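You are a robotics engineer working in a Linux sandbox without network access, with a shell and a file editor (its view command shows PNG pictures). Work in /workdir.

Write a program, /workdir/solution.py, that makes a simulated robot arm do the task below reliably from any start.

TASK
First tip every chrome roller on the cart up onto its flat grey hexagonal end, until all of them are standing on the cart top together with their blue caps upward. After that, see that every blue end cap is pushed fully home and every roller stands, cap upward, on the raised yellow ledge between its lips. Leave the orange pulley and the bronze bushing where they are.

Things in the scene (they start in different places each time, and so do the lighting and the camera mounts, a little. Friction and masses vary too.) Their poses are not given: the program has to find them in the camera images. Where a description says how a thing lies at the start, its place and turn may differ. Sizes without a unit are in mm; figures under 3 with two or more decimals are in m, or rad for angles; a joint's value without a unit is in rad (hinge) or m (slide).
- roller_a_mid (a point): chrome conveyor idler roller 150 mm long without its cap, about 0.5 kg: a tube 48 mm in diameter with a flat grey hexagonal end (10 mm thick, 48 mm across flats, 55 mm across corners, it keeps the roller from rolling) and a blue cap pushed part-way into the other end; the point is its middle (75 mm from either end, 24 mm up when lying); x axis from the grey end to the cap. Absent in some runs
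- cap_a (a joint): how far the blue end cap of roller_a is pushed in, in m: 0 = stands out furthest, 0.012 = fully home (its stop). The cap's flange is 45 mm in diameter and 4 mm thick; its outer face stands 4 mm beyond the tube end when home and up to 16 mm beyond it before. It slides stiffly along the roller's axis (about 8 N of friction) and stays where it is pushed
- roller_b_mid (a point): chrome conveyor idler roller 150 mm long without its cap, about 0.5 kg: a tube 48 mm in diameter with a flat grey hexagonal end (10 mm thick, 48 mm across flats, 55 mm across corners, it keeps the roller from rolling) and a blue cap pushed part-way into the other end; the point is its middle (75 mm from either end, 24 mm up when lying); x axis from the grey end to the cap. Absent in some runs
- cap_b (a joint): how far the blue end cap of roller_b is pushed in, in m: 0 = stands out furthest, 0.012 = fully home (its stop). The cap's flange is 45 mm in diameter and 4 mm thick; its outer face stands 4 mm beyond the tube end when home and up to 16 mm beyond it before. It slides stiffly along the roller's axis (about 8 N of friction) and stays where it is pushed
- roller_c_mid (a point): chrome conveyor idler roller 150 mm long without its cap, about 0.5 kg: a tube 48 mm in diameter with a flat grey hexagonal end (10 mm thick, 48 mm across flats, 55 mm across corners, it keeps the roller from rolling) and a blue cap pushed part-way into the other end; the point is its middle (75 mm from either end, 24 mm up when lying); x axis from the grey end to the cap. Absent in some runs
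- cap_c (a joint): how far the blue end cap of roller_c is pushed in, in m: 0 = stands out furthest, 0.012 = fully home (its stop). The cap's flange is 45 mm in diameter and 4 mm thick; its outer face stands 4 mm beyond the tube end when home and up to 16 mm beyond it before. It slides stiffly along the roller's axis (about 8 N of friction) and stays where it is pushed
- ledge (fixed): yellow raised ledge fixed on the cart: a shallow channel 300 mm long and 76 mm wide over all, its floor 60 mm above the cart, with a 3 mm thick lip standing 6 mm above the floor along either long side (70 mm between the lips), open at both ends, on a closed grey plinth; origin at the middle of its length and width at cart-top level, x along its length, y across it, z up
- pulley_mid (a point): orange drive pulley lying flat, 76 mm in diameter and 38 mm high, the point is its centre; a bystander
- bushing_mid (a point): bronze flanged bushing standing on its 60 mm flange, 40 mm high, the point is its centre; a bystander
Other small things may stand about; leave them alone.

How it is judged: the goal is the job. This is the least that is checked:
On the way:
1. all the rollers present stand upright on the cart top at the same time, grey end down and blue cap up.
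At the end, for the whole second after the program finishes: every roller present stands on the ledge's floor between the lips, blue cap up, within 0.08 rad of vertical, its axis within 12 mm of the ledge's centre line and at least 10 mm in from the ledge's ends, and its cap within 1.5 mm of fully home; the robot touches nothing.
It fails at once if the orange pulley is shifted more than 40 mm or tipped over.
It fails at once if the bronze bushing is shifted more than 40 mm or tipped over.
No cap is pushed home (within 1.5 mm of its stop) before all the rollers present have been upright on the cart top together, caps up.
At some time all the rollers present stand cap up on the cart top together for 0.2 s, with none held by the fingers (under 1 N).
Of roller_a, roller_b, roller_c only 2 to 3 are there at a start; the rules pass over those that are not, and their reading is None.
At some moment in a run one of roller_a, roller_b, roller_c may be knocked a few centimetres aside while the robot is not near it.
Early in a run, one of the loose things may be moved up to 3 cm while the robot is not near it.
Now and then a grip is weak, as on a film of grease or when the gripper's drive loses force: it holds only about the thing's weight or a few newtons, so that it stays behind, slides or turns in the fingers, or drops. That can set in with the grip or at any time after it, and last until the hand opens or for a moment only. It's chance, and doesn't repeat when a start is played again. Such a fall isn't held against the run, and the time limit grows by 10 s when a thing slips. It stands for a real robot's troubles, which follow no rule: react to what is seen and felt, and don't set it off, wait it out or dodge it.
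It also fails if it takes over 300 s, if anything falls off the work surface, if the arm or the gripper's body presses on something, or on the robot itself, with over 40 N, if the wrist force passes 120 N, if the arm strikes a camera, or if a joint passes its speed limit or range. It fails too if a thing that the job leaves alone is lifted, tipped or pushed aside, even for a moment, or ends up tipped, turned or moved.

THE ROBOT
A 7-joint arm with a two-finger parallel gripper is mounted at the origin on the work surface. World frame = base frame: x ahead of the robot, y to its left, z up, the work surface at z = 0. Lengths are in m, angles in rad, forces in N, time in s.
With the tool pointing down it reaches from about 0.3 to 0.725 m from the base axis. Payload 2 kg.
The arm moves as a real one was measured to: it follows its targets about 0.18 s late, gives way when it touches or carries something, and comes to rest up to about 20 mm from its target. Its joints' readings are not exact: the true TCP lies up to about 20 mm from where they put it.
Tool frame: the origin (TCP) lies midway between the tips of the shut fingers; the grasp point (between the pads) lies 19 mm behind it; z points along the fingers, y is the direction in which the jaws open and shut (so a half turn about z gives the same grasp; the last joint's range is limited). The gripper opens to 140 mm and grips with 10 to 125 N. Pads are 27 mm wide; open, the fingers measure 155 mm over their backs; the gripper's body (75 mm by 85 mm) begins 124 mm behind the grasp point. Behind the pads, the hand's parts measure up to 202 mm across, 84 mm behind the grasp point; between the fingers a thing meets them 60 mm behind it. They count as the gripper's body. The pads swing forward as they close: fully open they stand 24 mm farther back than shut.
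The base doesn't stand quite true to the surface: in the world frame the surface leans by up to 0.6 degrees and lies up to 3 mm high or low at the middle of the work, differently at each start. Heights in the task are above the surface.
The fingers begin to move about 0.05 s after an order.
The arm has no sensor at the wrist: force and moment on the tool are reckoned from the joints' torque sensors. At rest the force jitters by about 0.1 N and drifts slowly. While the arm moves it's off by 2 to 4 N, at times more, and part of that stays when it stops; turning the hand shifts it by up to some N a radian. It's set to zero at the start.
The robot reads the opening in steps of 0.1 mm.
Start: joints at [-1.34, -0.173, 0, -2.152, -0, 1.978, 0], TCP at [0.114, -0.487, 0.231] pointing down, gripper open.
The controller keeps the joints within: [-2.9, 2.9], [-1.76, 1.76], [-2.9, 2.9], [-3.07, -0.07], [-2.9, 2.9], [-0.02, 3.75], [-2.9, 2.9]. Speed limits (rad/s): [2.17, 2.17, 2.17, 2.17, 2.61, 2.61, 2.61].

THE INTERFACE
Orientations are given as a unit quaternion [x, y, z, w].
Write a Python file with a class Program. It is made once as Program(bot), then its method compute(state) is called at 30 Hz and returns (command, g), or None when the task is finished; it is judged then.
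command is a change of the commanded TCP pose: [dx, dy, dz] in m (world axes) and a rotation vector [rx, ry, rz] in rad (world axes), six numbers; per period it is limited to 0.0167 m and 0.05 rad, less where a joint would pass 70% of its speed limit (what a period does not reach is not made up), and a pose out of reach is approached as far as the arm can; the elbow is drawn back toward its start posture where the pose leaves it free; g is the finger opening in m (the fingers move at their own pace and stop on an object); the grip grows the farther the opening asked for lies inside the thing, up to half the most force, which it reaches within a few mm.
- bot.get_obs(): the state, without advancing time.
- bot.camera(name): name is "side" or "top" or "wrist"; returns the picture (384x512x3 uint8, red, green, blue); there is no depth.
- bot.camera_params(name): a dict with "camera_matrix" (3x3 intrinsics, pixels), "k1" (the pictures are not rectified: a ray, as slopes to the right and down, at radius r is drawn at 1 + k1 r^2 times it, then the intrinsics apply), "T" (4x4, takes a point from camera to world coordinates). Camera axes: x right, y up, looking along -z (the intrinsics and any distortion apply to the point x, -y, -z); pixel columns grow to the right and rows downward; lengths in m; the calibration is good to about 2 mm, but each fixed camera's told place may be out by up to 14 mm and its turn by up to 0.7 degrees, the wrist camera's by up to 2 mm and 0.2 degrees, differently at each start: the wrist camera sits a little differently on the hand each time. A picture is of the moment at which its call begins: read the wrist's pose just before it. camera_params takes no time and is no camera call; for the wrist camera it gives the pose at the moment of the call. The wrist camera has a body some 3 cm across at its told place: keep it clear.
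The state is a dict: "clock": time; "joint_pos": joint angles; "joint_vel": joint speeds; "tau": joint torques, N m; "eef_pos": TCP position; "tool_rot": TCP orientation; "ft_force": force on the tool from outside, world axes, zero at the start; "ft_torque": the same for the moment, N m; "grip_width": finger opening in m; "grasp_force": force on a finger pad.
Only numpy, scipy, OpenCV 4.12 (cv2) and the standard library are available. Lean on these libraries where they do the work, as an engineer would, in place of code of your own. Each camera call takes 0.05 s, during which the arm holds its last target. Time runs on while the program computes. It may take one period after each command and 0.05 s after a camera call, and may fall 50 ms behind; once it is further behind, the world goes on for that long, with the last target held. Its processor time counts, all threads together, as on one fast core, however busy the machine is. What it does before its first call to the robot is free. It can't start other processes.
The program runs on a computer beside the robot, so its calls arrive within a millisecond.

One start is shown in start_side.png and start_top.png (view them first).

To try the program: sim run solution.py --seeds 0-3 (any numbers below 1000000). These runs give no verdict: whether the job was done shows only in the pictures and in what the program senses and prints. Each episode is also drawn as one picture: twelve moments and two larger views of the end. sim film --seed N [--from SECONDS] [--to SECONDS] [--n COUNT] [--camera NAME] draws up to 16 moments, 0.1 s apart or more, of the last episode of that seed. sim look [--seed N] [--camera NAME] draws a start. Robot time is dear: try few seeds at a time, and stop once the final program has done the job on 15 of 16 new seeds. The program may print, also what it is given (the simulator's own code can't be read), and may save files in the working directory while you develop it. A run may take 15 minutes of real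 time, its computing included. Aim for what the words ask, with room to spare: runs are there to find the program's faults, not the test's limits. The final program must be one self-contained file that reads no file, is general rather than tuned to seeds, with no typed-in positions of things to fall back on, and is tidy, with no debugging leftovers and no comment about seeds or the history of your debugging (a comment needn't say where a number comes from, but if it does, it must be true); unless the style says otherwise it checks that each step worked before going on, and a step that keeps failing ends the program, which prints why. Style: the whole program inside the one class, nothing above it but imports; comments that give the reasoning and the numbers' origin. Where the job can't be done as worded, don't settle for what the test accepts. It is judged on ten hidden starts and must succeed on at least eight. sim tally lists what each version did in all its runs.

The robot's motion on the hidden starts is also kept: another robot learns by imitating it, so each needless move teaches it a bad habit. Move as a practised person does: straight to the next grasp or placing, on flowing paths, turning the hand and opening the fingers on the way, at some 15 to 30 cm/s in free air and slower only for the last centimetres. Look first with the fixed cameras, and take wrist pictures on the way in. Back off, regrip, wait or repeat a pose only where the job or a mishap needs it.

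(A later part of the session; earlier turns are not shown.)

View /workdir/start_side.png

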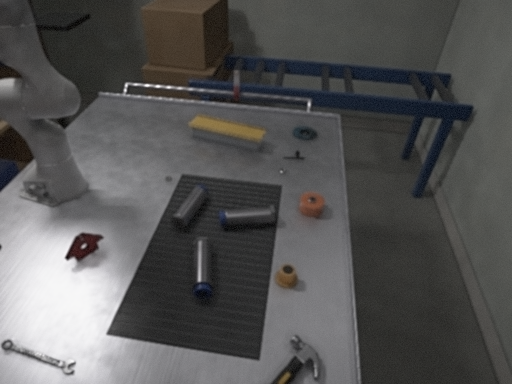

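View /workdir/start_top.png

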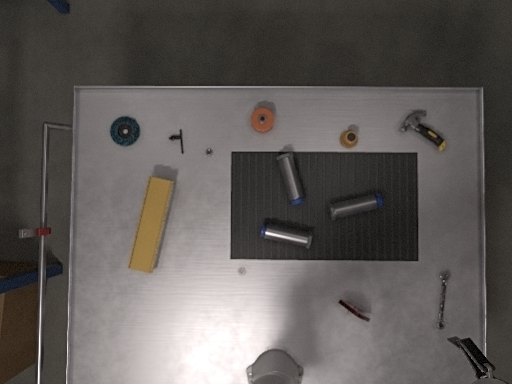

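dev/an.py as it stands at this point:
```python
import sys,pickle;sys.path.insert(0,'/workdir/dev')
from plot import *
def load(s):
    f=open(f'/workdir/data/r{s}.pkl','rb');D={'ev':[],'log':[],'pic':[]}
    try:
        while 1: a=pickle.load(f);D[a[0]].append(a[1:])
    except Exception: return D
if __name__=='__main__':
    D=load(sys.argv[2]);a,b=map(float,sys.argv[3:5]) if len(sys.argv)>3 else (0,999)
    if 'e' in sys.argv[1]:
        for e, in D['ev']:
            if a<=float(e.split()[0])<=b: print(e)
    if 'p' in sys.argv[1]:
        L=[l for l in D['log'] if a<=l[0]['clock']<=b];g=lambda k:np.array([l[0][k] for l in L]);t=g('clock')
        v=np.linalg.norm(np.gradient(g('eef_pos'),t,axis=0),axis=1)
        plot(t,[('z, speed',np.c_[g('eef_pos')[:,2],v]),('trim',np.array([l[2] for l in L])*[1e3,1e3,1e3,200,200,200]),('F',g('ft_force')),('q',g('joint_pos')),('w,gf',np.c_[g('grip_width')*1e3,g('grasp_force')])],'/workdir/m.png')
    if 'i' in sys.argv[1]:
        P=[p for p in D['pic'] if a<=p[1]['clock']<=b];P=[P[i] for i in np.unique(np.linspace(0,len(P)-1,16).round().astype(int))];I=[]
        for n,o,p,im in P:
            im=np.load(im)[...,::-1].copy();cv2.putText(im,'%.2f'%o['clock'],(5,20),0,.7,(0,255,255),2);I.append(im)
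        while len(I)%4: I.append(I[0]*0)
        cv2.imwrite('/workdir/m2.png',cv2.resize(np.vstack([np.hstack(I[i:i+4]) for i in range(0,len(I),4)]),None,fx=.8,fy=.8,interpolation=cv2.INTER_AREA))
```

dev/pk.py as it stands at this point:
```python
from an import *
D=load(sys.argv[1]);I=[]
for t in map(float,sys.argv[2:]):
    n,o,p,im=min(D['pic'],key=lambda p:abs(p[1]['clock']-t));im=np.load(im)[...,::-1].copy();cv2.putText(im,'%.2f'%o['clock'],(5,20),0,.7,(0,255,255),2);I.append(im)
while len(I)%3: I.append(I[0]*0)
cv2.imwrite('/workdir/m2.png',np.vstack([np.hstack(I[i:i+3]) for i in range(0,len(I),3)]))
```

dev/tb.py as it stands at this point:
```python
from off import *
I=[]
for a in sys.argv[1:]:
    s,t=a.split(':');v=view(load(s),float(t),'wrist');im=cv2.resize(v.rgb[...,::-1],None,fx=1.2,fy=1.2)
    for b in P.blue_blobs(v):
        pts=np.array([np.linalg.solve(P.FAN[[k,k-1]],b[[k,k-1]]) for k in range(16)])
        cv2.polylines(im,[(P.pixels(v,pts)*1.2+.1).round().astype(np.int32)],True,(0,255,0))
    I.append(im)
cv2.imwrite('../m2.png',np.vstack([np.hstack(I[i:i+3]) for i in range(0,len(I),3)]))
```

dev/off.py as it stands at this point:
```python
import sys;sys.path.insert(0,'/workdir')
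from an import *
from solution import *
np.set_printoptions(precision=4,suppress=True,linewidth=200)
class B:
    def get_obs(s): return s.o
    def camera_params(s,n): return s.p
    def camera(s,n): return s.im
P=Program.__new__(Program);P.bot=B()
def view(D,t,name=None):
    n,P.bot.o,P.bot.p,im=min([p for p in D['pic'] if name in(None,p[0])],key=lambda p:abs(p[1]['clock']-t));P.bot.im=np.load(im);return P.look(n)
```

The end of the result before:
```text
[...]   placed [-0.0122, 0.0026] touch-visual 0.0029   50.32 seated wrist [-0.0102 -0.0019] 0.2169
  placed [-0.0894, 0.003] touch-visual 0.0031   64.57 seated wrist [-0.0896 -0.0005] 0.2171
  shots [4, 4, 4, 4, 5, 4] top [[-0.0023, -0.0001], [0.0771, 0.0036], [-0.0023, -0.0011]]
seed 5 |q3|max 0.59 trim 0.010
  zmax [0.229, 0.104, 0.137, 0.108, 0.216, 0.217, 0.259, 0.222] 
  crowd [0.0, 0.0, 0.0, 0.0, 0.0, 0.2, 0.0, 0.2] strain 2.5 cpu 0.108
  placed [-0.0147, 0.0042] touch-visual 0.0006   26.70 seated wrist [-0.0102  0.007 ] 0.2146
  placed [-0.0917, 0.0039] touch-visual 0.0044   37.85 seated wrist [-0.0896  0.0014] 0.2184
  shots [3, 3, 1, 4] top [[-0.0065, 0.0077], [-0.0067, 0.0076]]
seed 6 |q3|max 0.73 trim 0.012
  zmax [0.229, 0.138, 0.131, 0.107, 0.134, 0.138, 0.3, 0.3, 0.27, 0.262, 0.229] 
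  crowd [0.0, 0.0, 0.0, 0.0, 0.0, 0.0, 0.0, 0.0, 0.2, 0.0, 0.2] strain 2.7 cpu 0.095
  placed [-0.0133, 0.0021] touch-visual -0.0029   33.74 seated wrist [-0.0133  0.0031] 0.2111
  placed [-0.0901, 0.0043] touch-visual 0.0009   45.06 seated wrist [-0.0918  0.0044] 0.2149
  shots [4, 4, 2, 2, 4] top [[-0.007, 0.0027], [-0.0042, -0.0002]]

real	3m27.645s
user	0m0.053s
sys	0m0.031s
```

```bash
cd /workdir/dev; G="grep -v -e held -e ledge"; python3 an.py e 9 50 67 | $G; echo; python3 an.py e 3 13.5 21| $G;  python3 an.py e 3 61 73| $G; echo; python3 an.py e 4 0 6| $G; echo; python3 an.py e 6 20 25| $G; python3 an.py e 5 26.5 31 | $G
```

```text
50.27   track True [0.4677 0.2831 0.21  ] 0.0 0.004 floor 0.0077 [] 16
50.27 seated wrist [-0.006  0.001] 0.215
50.58 stock unseen 1 [ 0.3526  0.426   0.0317 -0.    ] [ 0.3902 -0.2917  0.1601  1.    ] [0.4677 0.2831 0.2176 1.    ]
50.58 plan 5.189936160215874 [-0.5061 -0.7679  0.    ] [ 0.4217  0.4477 -0.5061]
50.61 travel [ 0.4282  0.3841  0.024  -0.5061 -0.7679] T 2.6 zmax 0.254 crowd 0.0 strain 1.3 cpu 0.084
52.12   track False [0.3526 0.426  0.0317] 2.64 0.004 floor 0.0077 [] 
52.44   track False [0.3526 0.426  0.0317] 2.64 0.004 floor 0.0077 [] 
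52.69   track False [0.3526 0.426  0.0317] 2.64 0.004 floor 0.0077 [] 
52.94   track False [0.3526 0.426  0.0317] 2.64 0.004 floor 0.0077 [] 
53.12   track False [0.3526 0.426  0.0317] 2.64 0.004 floor 0.0077 [] 
53.12 RECOVER
54.29 seated top [-0.0048  0.0006] 0.2136
54.46 FALLEN False [0.4873 0.3513 0.0317] [ 0.8746 -0.4848  0.    ]
54.46 stock unseen 1 [0.4873 0.3513 0.0317 0.    ] [ 0.3902 -0.2917  0.1601  1.    ] [0.4689 0.2827 0.2217 1.    ]
54.46 travel [ 0.4812 -0.136   0.3    -0.2754  0.    ] T 2.8 zmax 0.300 crowd 0.0 strain 1.0 cpu 0.032
57.42 seated top [-0.0046  0.0006] 0.2136
57.59 FALLEN True [0.4896 0.3764 0.0317] [ 0.9455 -0.3256  0.    ]
57.59 stock unseen 0 [0.4896 0.3764 0.0317 0.    ] [ 0.3951 -0.2877  0.1737  1.    ] [0.4691 0.2827 0.2217 1.    ]
57.59 plan 10.302952017193565 [ 2.81   -0.2094  0.    ] [0.3549 0.4321 2.4609]
57.73 travel [ 0.4121  0.4031  0.0175  2.81   -0.2094] T 4.1 zmax 0.300 crowd 0.3 strain 1.0 cpu 0.087
60.26   track False [0.4896 0.3764 0.0317] -0.33 0.004 floor 0.0077 [] 
60.64   track False [0.4896 0.3764 0.0317] -0.33 0.004 floor 0.0077 [] 
60.99   track False [0.4896 0.3764 0.0317] -0.33 0.004 floor 0.0077 [] 
61.24   track False [0.4896 0.3764 0.0317] -0.33 0.004 floor 0.0077 [] 
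61.46   track False [0.4896 0.3764 0.0317] -0.33 0.004 floor 0.0077 [] 
61.64   track False [0.4896 0.3764 0.0317] -0.33 0.004 floor 0.0077 [] 
61.64 RECOVER
62.81 seated top [-0.0047  0.0001] 0.2136
62.98 stock unseen 1 [ 0.344   0.4265  0.0317 -0.    ] [ 0.3951 -0.2877  0.1737  1.    ] [0.4691 0.2822 0.2217 1.    ]
62.98 travel [ 0.5    -0.004   0.3    -0.0079  0.    ] T 3.1 zmax 0.300 crowd 0.0 strain 0.8 cpu 0.035
66.19 seated top [-0.0048  0.0005] 0.2136
66.36 FALLEN True [0.344  0.4265 0.0317] [-0.9455  0.3256 -0.    ]
66.36 stock unseen 0 [ 0.344   0.4265  0.0317 -0.    ] [ 0.3951 -0.2877  0.1737  1.    ] [0.4689 0.2827 0.2217 1.    ]
66.36 plan 8.289379238962756 [-0.3316 -0.4887  0.    ] [ 0.4187  0.4608 -0.6807]
66.49 travel [ 0.4243  0.3989  0.0206 -0.3316 -0.4887] T 2.8 zmax 0.300 crowd 0.0 strain 1.1 cpu 0.034

13.62   track True [ 0.5396 -0.2634  0.1632] 0.0 0.0146 floor -0.0033 [] 12
13.92 stock unseen 1 [ 0.504  -0.1496  0.1625  1.    ] [ 0.534  -0.2716  0.1627  1.    ] [0.5953 0.1504 0.024  0.    ]
13.92 plan 6.044354823357999 [1.5708 0.7679 0.    ] [0.5653 0.0594 0.8727]
13.95 travel [0.5953 0.052  0.0164 1.5708 0.7679] T 3.4 zmax 0.208 crowd 4.0 strain 0.6 cpu 0.129
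16.43   track False [0.5953 0.1504 0.024 ] 1.57 0.016 floor -0.0033 [] 
16.68   track False [0.5953 0.1504 0.024 ] 1.57 0.016 floor -0.0033 [] 
16.90   track False [0.5953 0.1504 0.024 ] 1.57 0.016 floor -0.0033 [] 
17.08   track False [0.5953 0.1504 0.024 ] 1.57 0.016 floor -0.0033 [] 
17.08 RECOVER
18.33 stock unseen 0 [ 0.504  -0.1496  0.1625  1.    ] [ 0.534  -0.2716  0.1627  1.    ] [0.6093 0.1513 0.0207 0.    ]
18.33 plan 5.042057754822749 [1.5708 0.7679 0.    ] [0.5493 0.0303 0.8727]
18.37 travel [0.6093 0.0529 0.0131 1.5708 0.7679] T 1.1 zmax 0.154 crowd 0.0 strain 0.1 cpu 0.017
18.57   track True [0.6097 0.1503 0.0278] 1.55 0.0108 floor -0.0033 [0.0277] 16
18.82   track True [0.6095 0.1503 0.028 ] 1.57 0.0107 floor -0.0033 [0.0277] 16
19.03   track True [0.6084 0.1508 0.029 ] 1.59 0.0106 floor -0.0033 [0.0277] 16
19.25   track True [0.607  0.1517 0.0305] 1.55 0.0106 floor -0.0033 [0.0287] 16
19.87 grip err [-0.0023 -0.0017  0.0037] F [-0.39   -0.8853 -0.3521]
20.17 gripped 0.044573999999999996 63 F [-1.6064 -0.6799 -0.4438]
20.47 travel [ 0.5526  0.0342  0.0948  0.8727 -0.7957] T 2.1 zmax 0.130 crowd 0.1 strain 1.3 cpu 0.019
20.73 RECOVER
61.33 felt [0.4469 0.2573 0.1726] F [-1.9316 -1.5739  1.5824] foot [0.4488 0.2575 0.0621] [-0.0897  0.003 ] [-0.0027 -0.003   1.    ]
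61.77   track True [0.4486 0.2574 0.2139] 0.0 0.004 floor 0.0029 [] 16
61.77 seated wrist [-0.0899  0.0029] 0.2192
62.07 FALLEN True [0.5879 0.2977 0.1584] [-0.0347 -0.2189  0.9751]
62.07 stock unseen 0 [0.5328 0.2631 0.2169 1.    ] [0.4486 0.2574 0.2161 1.    ] [0.5879 0.2977 0.1584 0.9751]
62.07 travel [0.5879 0.2977 0.1144 0.1301 0.    ] T 2.6 zmax 0.304 crowd 0.2 strain 0.6 cpu 0.047
63.14   track False [0.5879 0.2977 0.1584] -1.73 0.004 floor 0.0029 [] 
63.52   track False [0.5879 0.2977 0.1584] -1.73 0.004 floor 0.0029 [] 
63.84   track False [0.5879 0.2977 0.1584] -1.73 0.004 floor 0.0029 [] 
64.09   track False [0.5879 0.2977 0.1584] -1.73 0.004 floor 0.0029 [] 
64.31   track False [0.5879 0.2977 0.1584] -1.73 0.004 floor 0.0029 [] 
64.53   track False [0.5879 0.2977 0.1584] -1.73 0.004 floor 0.0029 [] 
64.53 RECOVER
65.69 seated top [-0.0059  0.0059] 0.2136
65.69 seated top [-0.0866  0.0021] 0.2136
65.86 stock unseen 1 [0.5324 0.2625 0.2169 1.    ] [0.4519 0.2552 0.2169 1.    ] [0.5879 0.2977 0.1584 0.9751]
65.86 travel [ 0.4542 -0.209   0.3    -0.4313  0.    ] T 2.5 zmax 0.300 crowd 0.0 strain 0.4 cpu 0.016
68.51 seated top [-0.006   0.0062] 0.2136
68.51 seated top [-0.0862  0.0022] 0.2136
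68.67 FALLEN True [0.5808 0.2919 0.1572] [-0.1086 -0.2689  0.957 ]
68.67 stock unseen 0 [0.5322 0.2628 0.2169 1.    ] [0.4523 0.2552 0.2169 1.    ] [0.5808 0.2919 0.1572 0.957 ]
68.67 travel [0.5808 0.2919 0.1132 0.1301 0.    ] T 3.1 zmax 0.300 crowd 0.6 strain 0.4 cpu 0.036
70.55   track False [0.5808 0.2919 0.1572] -1.95 0.004 floor 0.0029 [] 
70.87   track False [0.5808 0.2919 0.1572] -1.95 0.004 floor 0.0029 [] 
71.12   track False [0.5808 0.2919 0.1572] -1.95 0.004 floor 0.0029 [] 
71.33   track False [0.5808 0.2919 0.1572] -1.95 0.004 floor 0.0029 [] 
71.55   track False [0.5808 0.2919 0.1572] -1.95 0.004 floor 0.0029 [] 
71.55 RECOVER

0.00 plan 7.036242028644216 [-1.1519  0.3491  0.    ] [ 0.4654 -0.4082 -2.1991]
0.08 plan 7.106967382937096 [-2.0595  0.7679  0.    ] [ 0.5809  0.1018 -1.7104]
0.12 plan 5.680872208297868 [0.9774 0.7679 0.    ] [ 0.5567 -0.2461  0.9774]
0.15 travel [ 0.5226 -0.1922  0.0164  0.9774  0.7679] T 3.2 zmax 0.229 crowd 0.0 strain 0.7 cpu 0.017
2.65   track False [ 0.5776 -0.1107  0.024 ] 0.98 0.016 floor 0.0 [] 
2.87   track False [ 0.5776 -0.1107  0.024 ] 0.98 0.016 floor 0.0 [] 
3.05   track False [ 0.5776 -0.1107  0.024 ] 0.98 0.016 floor 0.0 [] 
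3.05 RECOVER
4.30 stock unseen 0 [ 0.5021 -0.4315  0.024   0.    ] [ 0.5382 -0.0385  0.024   0.    ] [ 0.5828 -0.1316  0.024   0.    ]
4.30 plan 9.394114041520332 [-1.1519  0.2094  0.    ] [ 0.4951 -0.3783 -2.1991]
4.33 plan 4.7694074114346785 [ 1.0821 -0.7679  0.    ] [0.5209 0.0418 1.0821]
4.37 plan 3.5032305564984902 [1.0123 0.7679 0.    ] [ 0.5646 -0.2388  1.0123]
4.40 travel [ 0.5307 -0.2151  0.0164  1.0123  0.7679] T 1.1 zmax 0.141 crowd 0.0 strain 0.2 cpu 0.019
4.60   track True [ 0.5835 -0.1311  0.0362] 1.01 0.0103 floor 0.0 [0.036] 16
4.85   track True [ 0.5835 -0.1311  0.0371] 1.01 0.01 floor 0.0 [0.037] 16
5.07   track True [ 0.5833 -0.1306  0.038 ] 1.01 0.0098 floor 0.0 [0.036] 16
5.25   track True [ 0.5822 -0.1299  0.0379] 1.01 0.01 floor 0.0 [0.035] 16
5.93 grip err [-0.0038  0.0011  0.0001] F [ 4.3779  2.8506 -0.4745]

20.34 felt [ 0.5456 -0.2442  0.0879] F [-2.2169 -2.2039 -2.1263] foot [ 0.5499 -0.2344  0.0158] [ 0.0176 -0.5349] [-0.0057 -0.0006  1.    ]
20.81   track False [ 0.5499 -0.2344  0.1739] 0.0 0.0081 floor 0.0118 [] 
21.11 stock unseen 1 [ 0.5499 -0.2344  0.1739  1.    ] [0.5267 0.096  0.1642 1.    ]
21.11 travel [ 0.376  -0.3296  0.3    -0.7197  0.    ] T 2.2 zmax 0.300 crowd 0.0 strain 2.1 cpu 0.075
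23.81 stock unseen 0 [ 0.5489 -0.1988  0.1778  1.    ] [0.5267 0.096  0.1642 1.    ]
23.81 travel [0.5267 0.096  0.1792 0.2561 0.    ] T 2.4 zmax 0.300 crowd 0.0 strain 0.4 cpu 0.019
26.70   track True [0.4625 0.3078 0.2131] 0.0 0.004 floor 0.0054 [] 16
26.70 seated wrist [-0.0102  0.007 ] 0.2146
26.92 stock unseen 0 [0.4625 0.3078 0.2204 1.    ] [ 0.5337 -0.1874  0.1735  1.    ]
26.92 travel [ 0.5337 -0.1874  0.1885 -0.2247  0.    ] T 2.6 zmax 0.259 crowd 0.0 strain 0.5 cpu 0.018
28.55   track True [ 0.5387 -0.186   0.168 ] 0.0 0.0085 floor 0.0054 [] 16
28.80   track True [ 0.5385 -0.1868  0.1673] 0.0 0.0085 floor 0.0054 [] 16
29.05   track True [ 0.5379 -0.1868  0.1676] 0.0 0.0085 floor 0.0054 [] 16
29.23   track True [ 0.538  -0.1873  0.1669] 0.0 0.0085 floor 0.0054 [] 14
29.75 feel err [ 0.0022 -0.0038  0.0008] q [-0.06  0.09 -0.28 -1.98  0.02  2.06 -0.1 ]
30.82 felt [ 0.5394 -0.1873  0.1578] F [-4.6298 -0.3155 20.3798]
```

```bash
cd /workdir/dev; for s in 9 3 4 6 5; do cp ../data/r$s.pkl ../data/r800$s.pkl; done; python3 pk.py 3 62.0 68.51 68.6 ; cp ../m2.png ../a.png; python3 pk.py 6 20.86 20.95 21.03;  cp ../m2.png ../b.png; python3 pk.py 9 54.29 57.42 62.81; python3 -c "
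import cv2,numpy as np
a=cv2.imread('../a.png');a=np.hstack([cv2.resize(a[60:252,x:x+256],None,fx=2,fy=2,interpolation=2) for x in (130,600,1150)])
cv2.imwrite('../m.png',np.vstack([a,cv2.imread('../b.png'),cv2.imread('../m2.png')]))"; python3 an.py e 5 15 20; python3 tb.py 9:52.44 9:53.12 3:16.43 3:16.9 3:17.08 4:2.65 4:3.05 3:64.3 5:18.5
```

View /workdir/m2.png

View /workdir/m.png

```text
15.53 felt [ 0.5303 -0.1779  0.0689] F [-0.7759 -5.426  -3.6322] foot [ 0.528  -0.1884 -0.0045] [ 0.1257 -0.4819] [-0.0061 -0.0157  0.9999]
15.99   track False [ 0.528  -0.1884  0.154 ] 0.0 0.0085 floor 0.0075 [] 
16.21 stock unseen 0 [0.5581 0.0218 0.1603 1.    ] [ 0.528  -0.1884  0.154   1.    ]
16.21 travel [ 0.5581  0.0218  0.1753 -0.1142  0.    ] T 2.6 zmax 0.216 crowd 0.0 strain 2.5 cpu 0.108
17.48   track True [0.5593 0.0193 0.1572] 0.0 0.0115 floor 0.0075 [] 16
18.00   track False [0.5593 0.0193 0.1572] 0.0 0.0115 floor 0.0075 [] 16
18.35   track False [0.5593 0.0193 0.1572] 0.0 0.0115 floor 0.0075 [] 16
18.63   track False [0.5593 0.0193 0.1572] 0.0 0.0115 floor 0.0075 [] 16
18.85   track False [0.5593 0.0193 0.1572] 0.0 0.0115 floor 0.0075 [] 16
19.03   track False [0.5593 0.0193 0.1572] 0.0 0.0115 floor 0.0075 [] 16
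19.58 feel err [-0.0001  0.0026  0.0037] q [-0.44  0.05  0.47 -2.04 -0.01  2.08  0.14]
```

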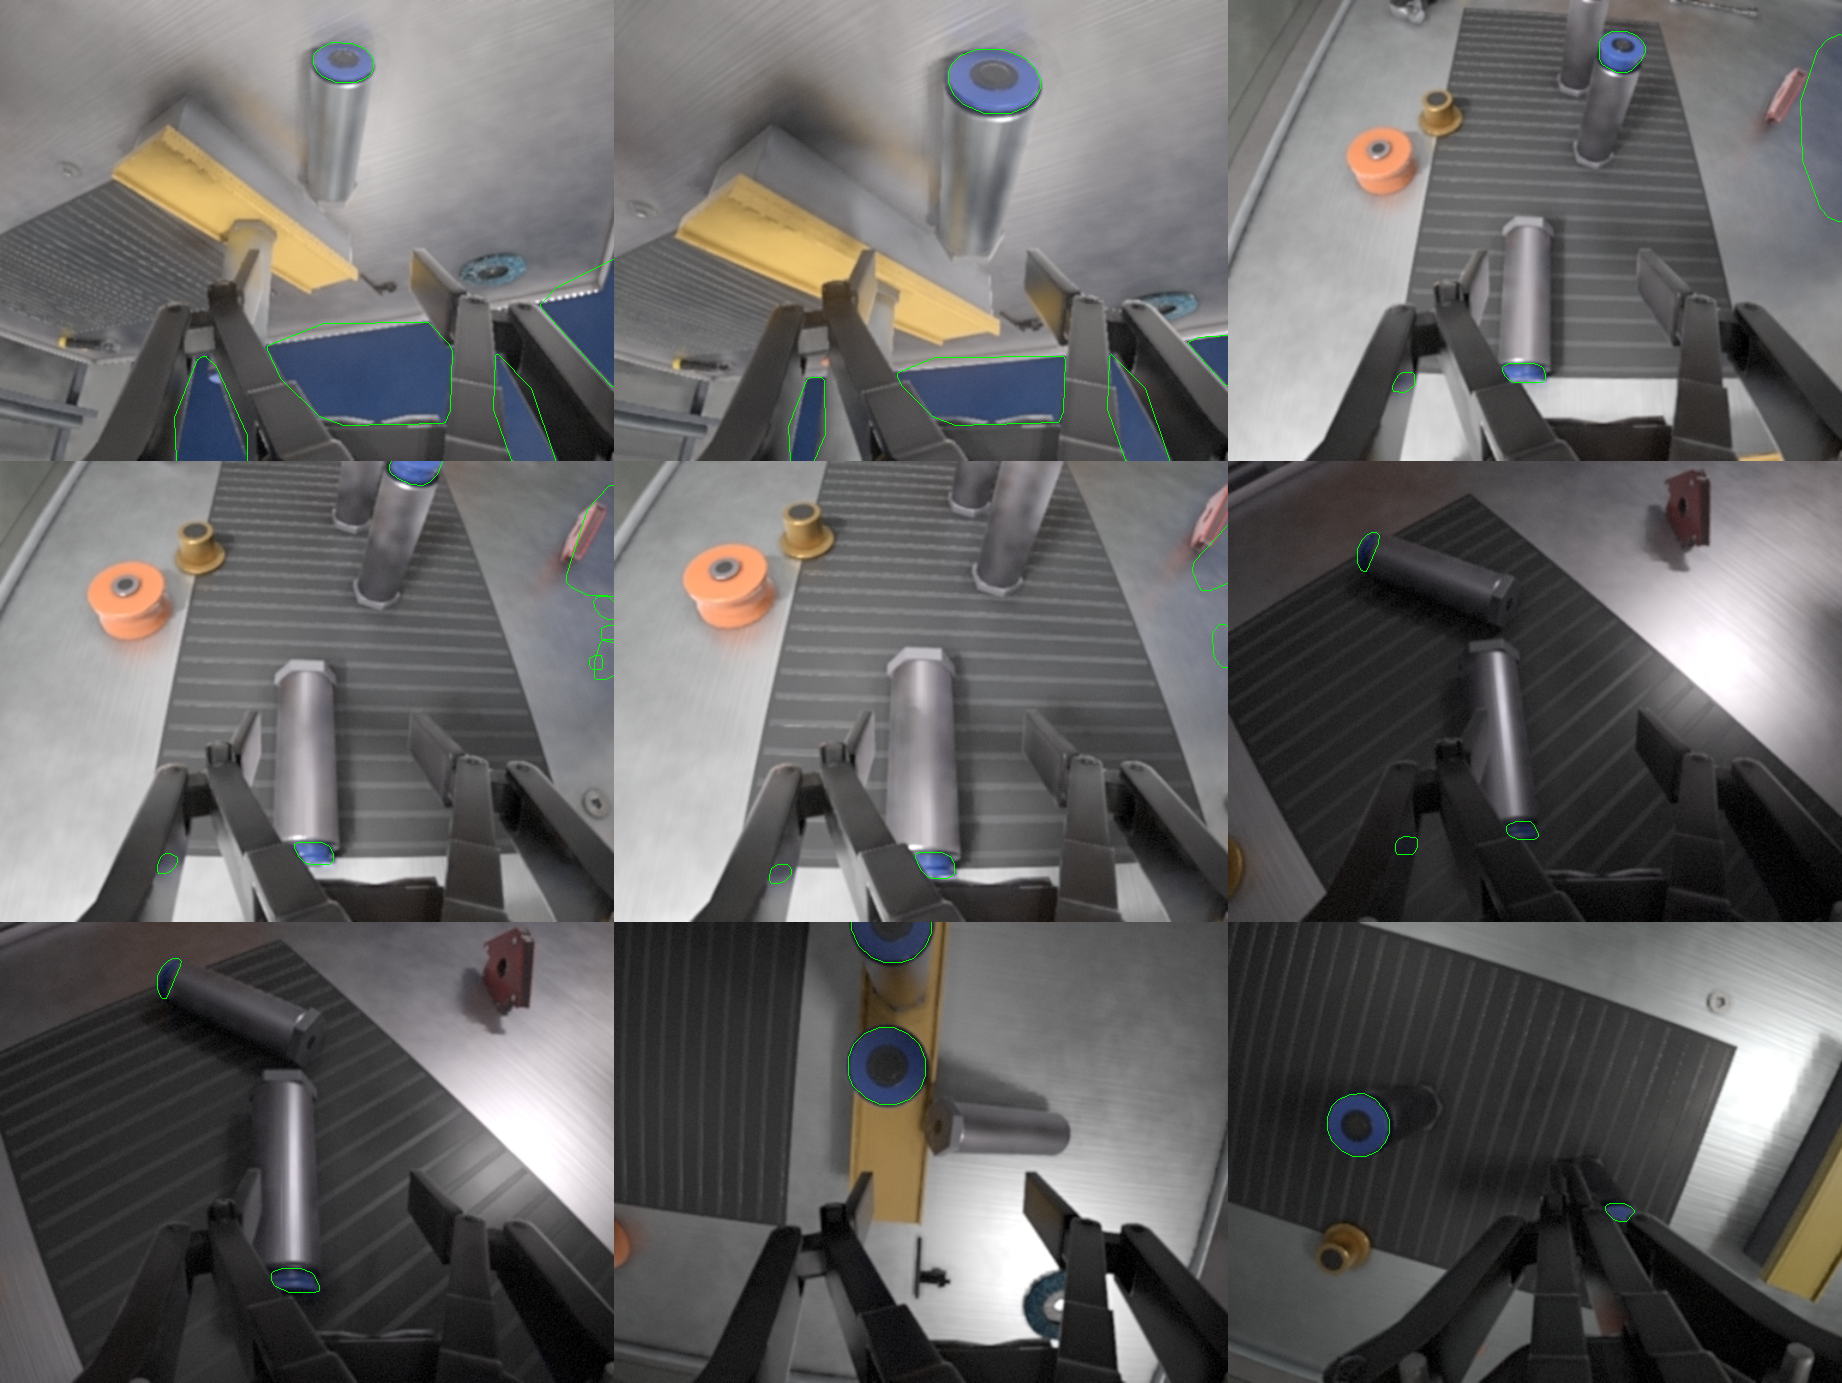

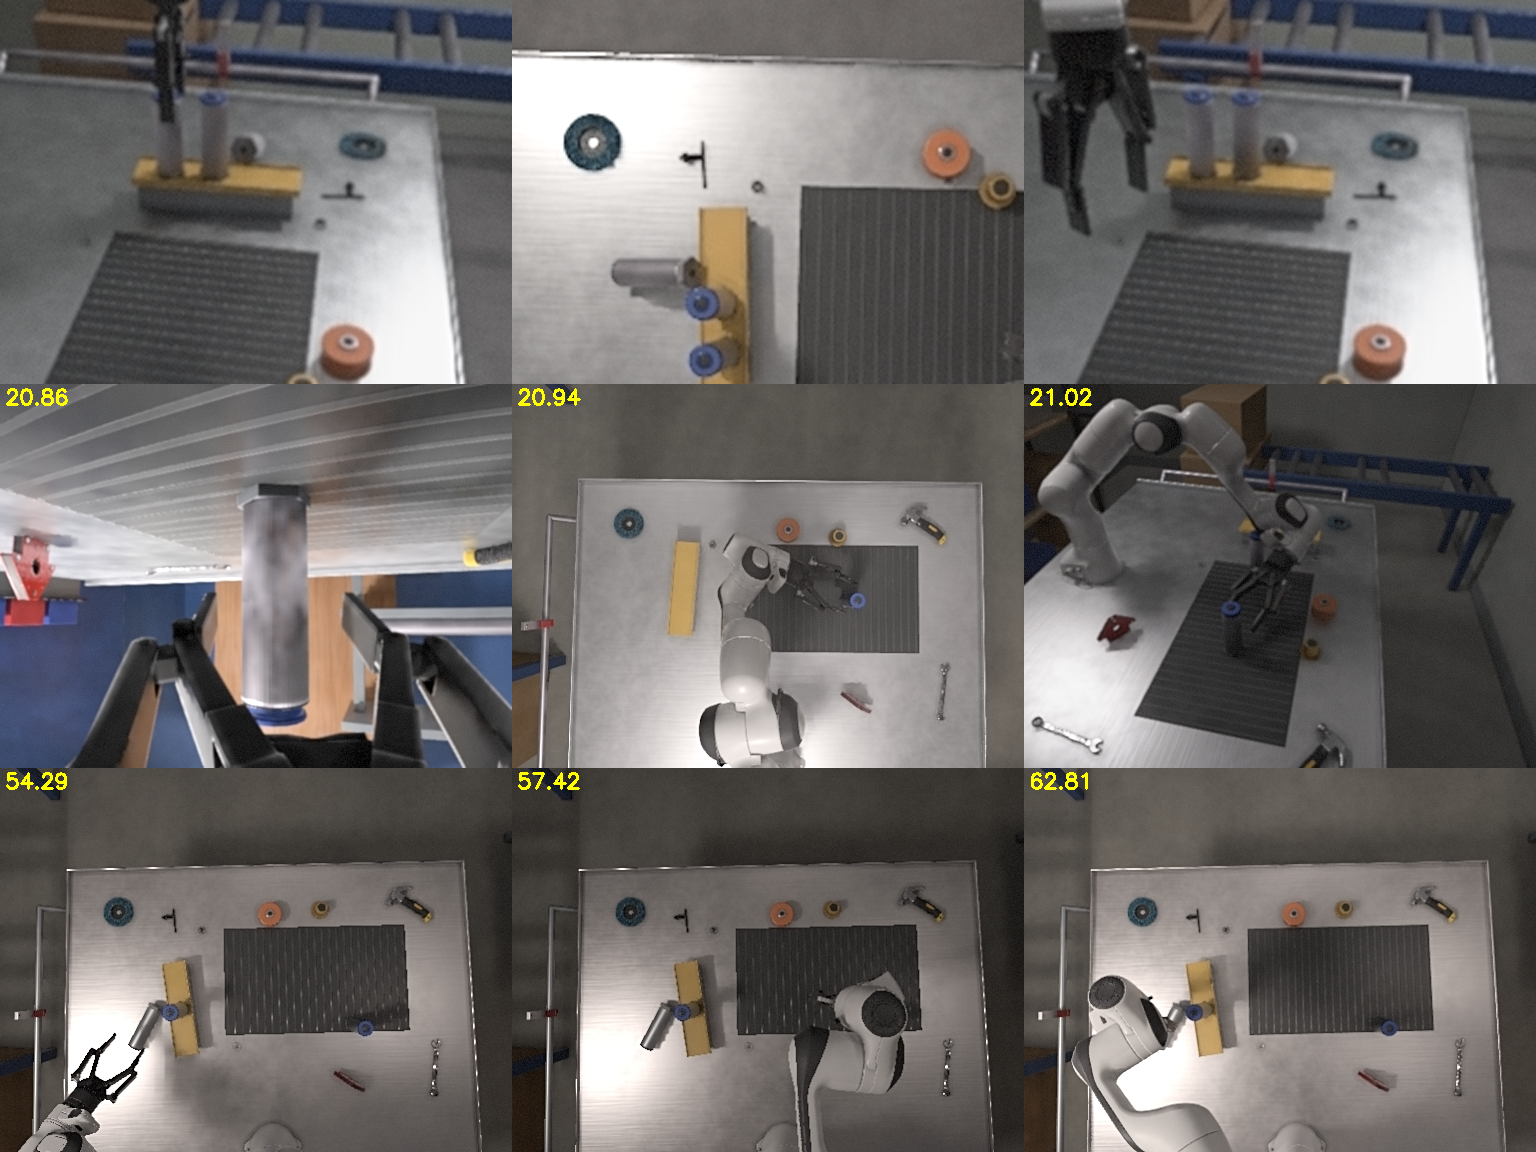

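```bash
cd /workdir/dev; python3 - <<'E'
from off import *
for s,a in((8009,3.9),(8003,20.7),(8006,4.1),(10,4.5),(8005,4.4)):
  L=[l[0] for l in load(s)['log'] if a-.8<l[0]['clock']<a+.05][::2]
  print(s,'w',[round(l['grip_width']*1e3,1) for l in L],'\n  gf',[round(l['grasp_force']) for l in L],'\n  Fz',[round(l['ft_force'][2]) for l in L],'\n  z',[round(l['eef_pos'][2]*1e3) for l in L])
for s in (7,8,9009,10,13,14,15,9013,9014,8003,8004,8005,8006,8009):
  L=[l[0] for l in load(s)['log']];g=np.array([l['grasp_force'] for l in L]);w=np.array([l['grip_width'] for l in L])
  from scipy.ndimage import label
  lab,n=label((g>15)&(w>.04));print(s,['%.0fs:%.0f-%.0f'%(L[np.argmax(lab==k)]['clock'],g[lab==k][3:-1].min(),g[lab==k][3:-1].max()) for k in range(1,n+1) if (lab==k).sum()>6])
D=load(8009);view(D,0,'top');P.rollers=[];P.floor=.008;P.survey()
for t in(52.44,53.12):
    v=view(D,t)
    for b in P.blue_blobs(v):
        f=P.at_height(v,b@P.FAN/8,.032)
        if abs(f[0]-.35)<.05:
            Y=np.radians(np.arange(0,360,8));print(f,np.array([P.heading(v,f,np.array([y]))[1] for y in Y]).round(2),P.yaw_of(P.heading(v,f,Y)[0]),P.lying_at(v,b,.032,.004)[1])
E
python3 tb.py 8005:18 8005:18.85 8005:19.03
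```

View /workdir/m2.png

```text
8009 w [61.5, 45.8, 45.5, 45.5, 45.5, 45.5, 45.5, 45.5, 45.4, 45.3, 45.0, 44.3, 37.4] 
  gf [0, 53, 63, 63, 63, 63, 62, 62, 62, 62, 62, 62, 2] 
  Fz [-2, 5, -1, -1, -1, -4, -7, -7, -8, -8, -10, -9, -3] 
  z [10, 10, 10, 10, 10, 10, 11, 11, 13, 17, 24, 35, 50]
8003 w [85.7, 69.8, 53.1, 44.6, 44.6, 44.6, 44.6, 46.0, 46.2, 46.1, 46.1, 46.0, 37.0] 
  gf [0, 0, 0, 63, 63, 63, 63, 34, 30, 29, 24, 9, 0] 
  Fz [0, 0, 0, -1, 0, 0, -1, -3, -4, -4, -5, -2, -3] 
  z [26, 25, 25, 25, 25, 25, 25, 26, 26, 28, 32, 39, 54]
8006 w [85.7, 69.8, 53.1, 44.6, 44.6, 44.6, 44.6, 44.9, 45.5, 45.5, 45.4, 39.5] 
  gf [0, 0, 2, 64, 64, 64, 64, 58, 43, 36, 25, 23] 
  Fz [0, 0, 3, -1, 2, 1, -2, -3, -4, -4, 1, 14] 
  z [22, 20, 19, 20, 20, 20, 20, 20, 21, 27, 33, 44]
10 w [78.1, 61.7, 45.8, 45.7, 45.7, 45.7, 46.9, 47.1, 47.1, 46.9, 46.9, 40.6] 
  gf [0, 3, 53, 64, 64, 62, 27, 22, 21, 19, 16, 20] 
  Fz [1, 8, 1, 2, 3, 2, -1, -2, -2, -2, -3, 10] 
  z [8, 9, 11, 11, 11, 11, 11, 12, 14, 17, 23, 43]
8005 w [88.0, 88.0, 88.0, 88.0, 88.0, 88.0, 88.0, 88.0, 88.0, 88.0, 88.0] 
  gf [0, 0, 0, 0, 0, 0, 0, 0, 0, 0, 0] 
  Fz [1, 2, 1, 2, 1, 2, 1, 0, 0, 0, 1] 
  z [107, 101, 86, 76, 59, 49, 41, 33, 27, 22, 19]
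7 ['4s:64-65', '11s:63-64', '19s:63-64', '30s:62-63', '41s:62-63', '54s:63-64']
8 ['4s:62-64', '11s:64-65', '19s:64-65', '30s:62-67', '41s:63-65', '54s:63-67']
9009 ['3s:63-64', '11s:64-65', '18s:64-65', '29s:63-65', '40s:63-64', '52s:63-63']
10 ['4s:18-64', '12s:64-64', '20s:62-63', '28s:64-65', '37s:46-64', '38s:63-64', '49s:62-63', '62s:62-63']
13 ['4s:64-64', '12s:64-65', '21s:63-64', '30s:62-67', '40s:63-63', '52s:62-64', '60s:61-84', '68s:64-64', '75s:63-63']
14 ['4s:62-64', '12s:63-64', '18s:65-65', '29s:62-64', '40s:63-68', '51s:63-64']
15 ['4s:62-65', '11s:64-64', '23s:62-63', '36s:62-63']
9013 ['4s:64-64', '13s:63-64', '20s:64-65', '29s:62-63', '40s:62-64', '53s:62-63']
9014 ['4s:64-65', '11s:42-63', '15s:63-64', '22s:30-65', '26s:64-65', '36s:62-64', '47s:63-65', '55s:59-60', '59s:62-63', '68s:63-65']
8003 ['4s:62-63', '10s:64-65', '20s:24-63', '24s:63-65', '35s:62-66', '45s:62-63', '57s:63-63']
8004 ['6s:64-64', '14s:58-68', '22s:64-65', '33s:62-63', '44s:63-67', '58s:64-65']
8005 ['5s:63-64', '12s:64-65', '22s:62-64', '33s:63-63']
8006 ['4s:25-64', '9s:63-64', '17s:64-65', '29s:62-63', '40s:39-67']
8009 ['3s:62-63', '7s:64-64', '16s:63-64', '23s:64-65', '34s:63-64', '45s:63-63', '70s:64-64', '77s:62-67', '88s:63-64']
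[0.3481 0.4545 0.032 ] [-0.04 -0.04 -0.05 -0.05 -0.05 -0.06 -0.08 -0.09 -0.17 -0.21 -0.19 -0.17 -0.16 -0.16 -0.16 -0.18 -0.19 -0.21 -0.09 -0.07 -0.34 -0.22 -0.14 -0.12 -0.1  -0.07 -0.07 -0.05 -0.04 -0.04 -0.04 -0.05 -0.06
 -0.04 -0.04 -0.04 -0.06 -0.06 -0.06 -0.06 -0.04 -0.03 -0.05 -0.05 -0.05] -0.5585053606381856 inf
[0.3452 0.4532 0.032 ] [-0.08 -0.06 -0.08 -0.08 -0.05 -0.08 -0.09 -0.15 -0.21 -0.27 -0.26 -0.26 -0.23 -0.23 -0.2  -0.17 -0.21 -0.25 -0.22 -0.17 -0.38 -0.22 -0.14 -0.12 -0.08 -0.06 -0.07 -0.06 -0.06 -0.05 -0.06 -0.05 -0.06
 -0.06 -0.03 -0.03 -0.05 -0.07 -0.08 -0.08 -0.08 -0.06 -0.05 -0.05 -0.06] -1.396263401595464 inf
```

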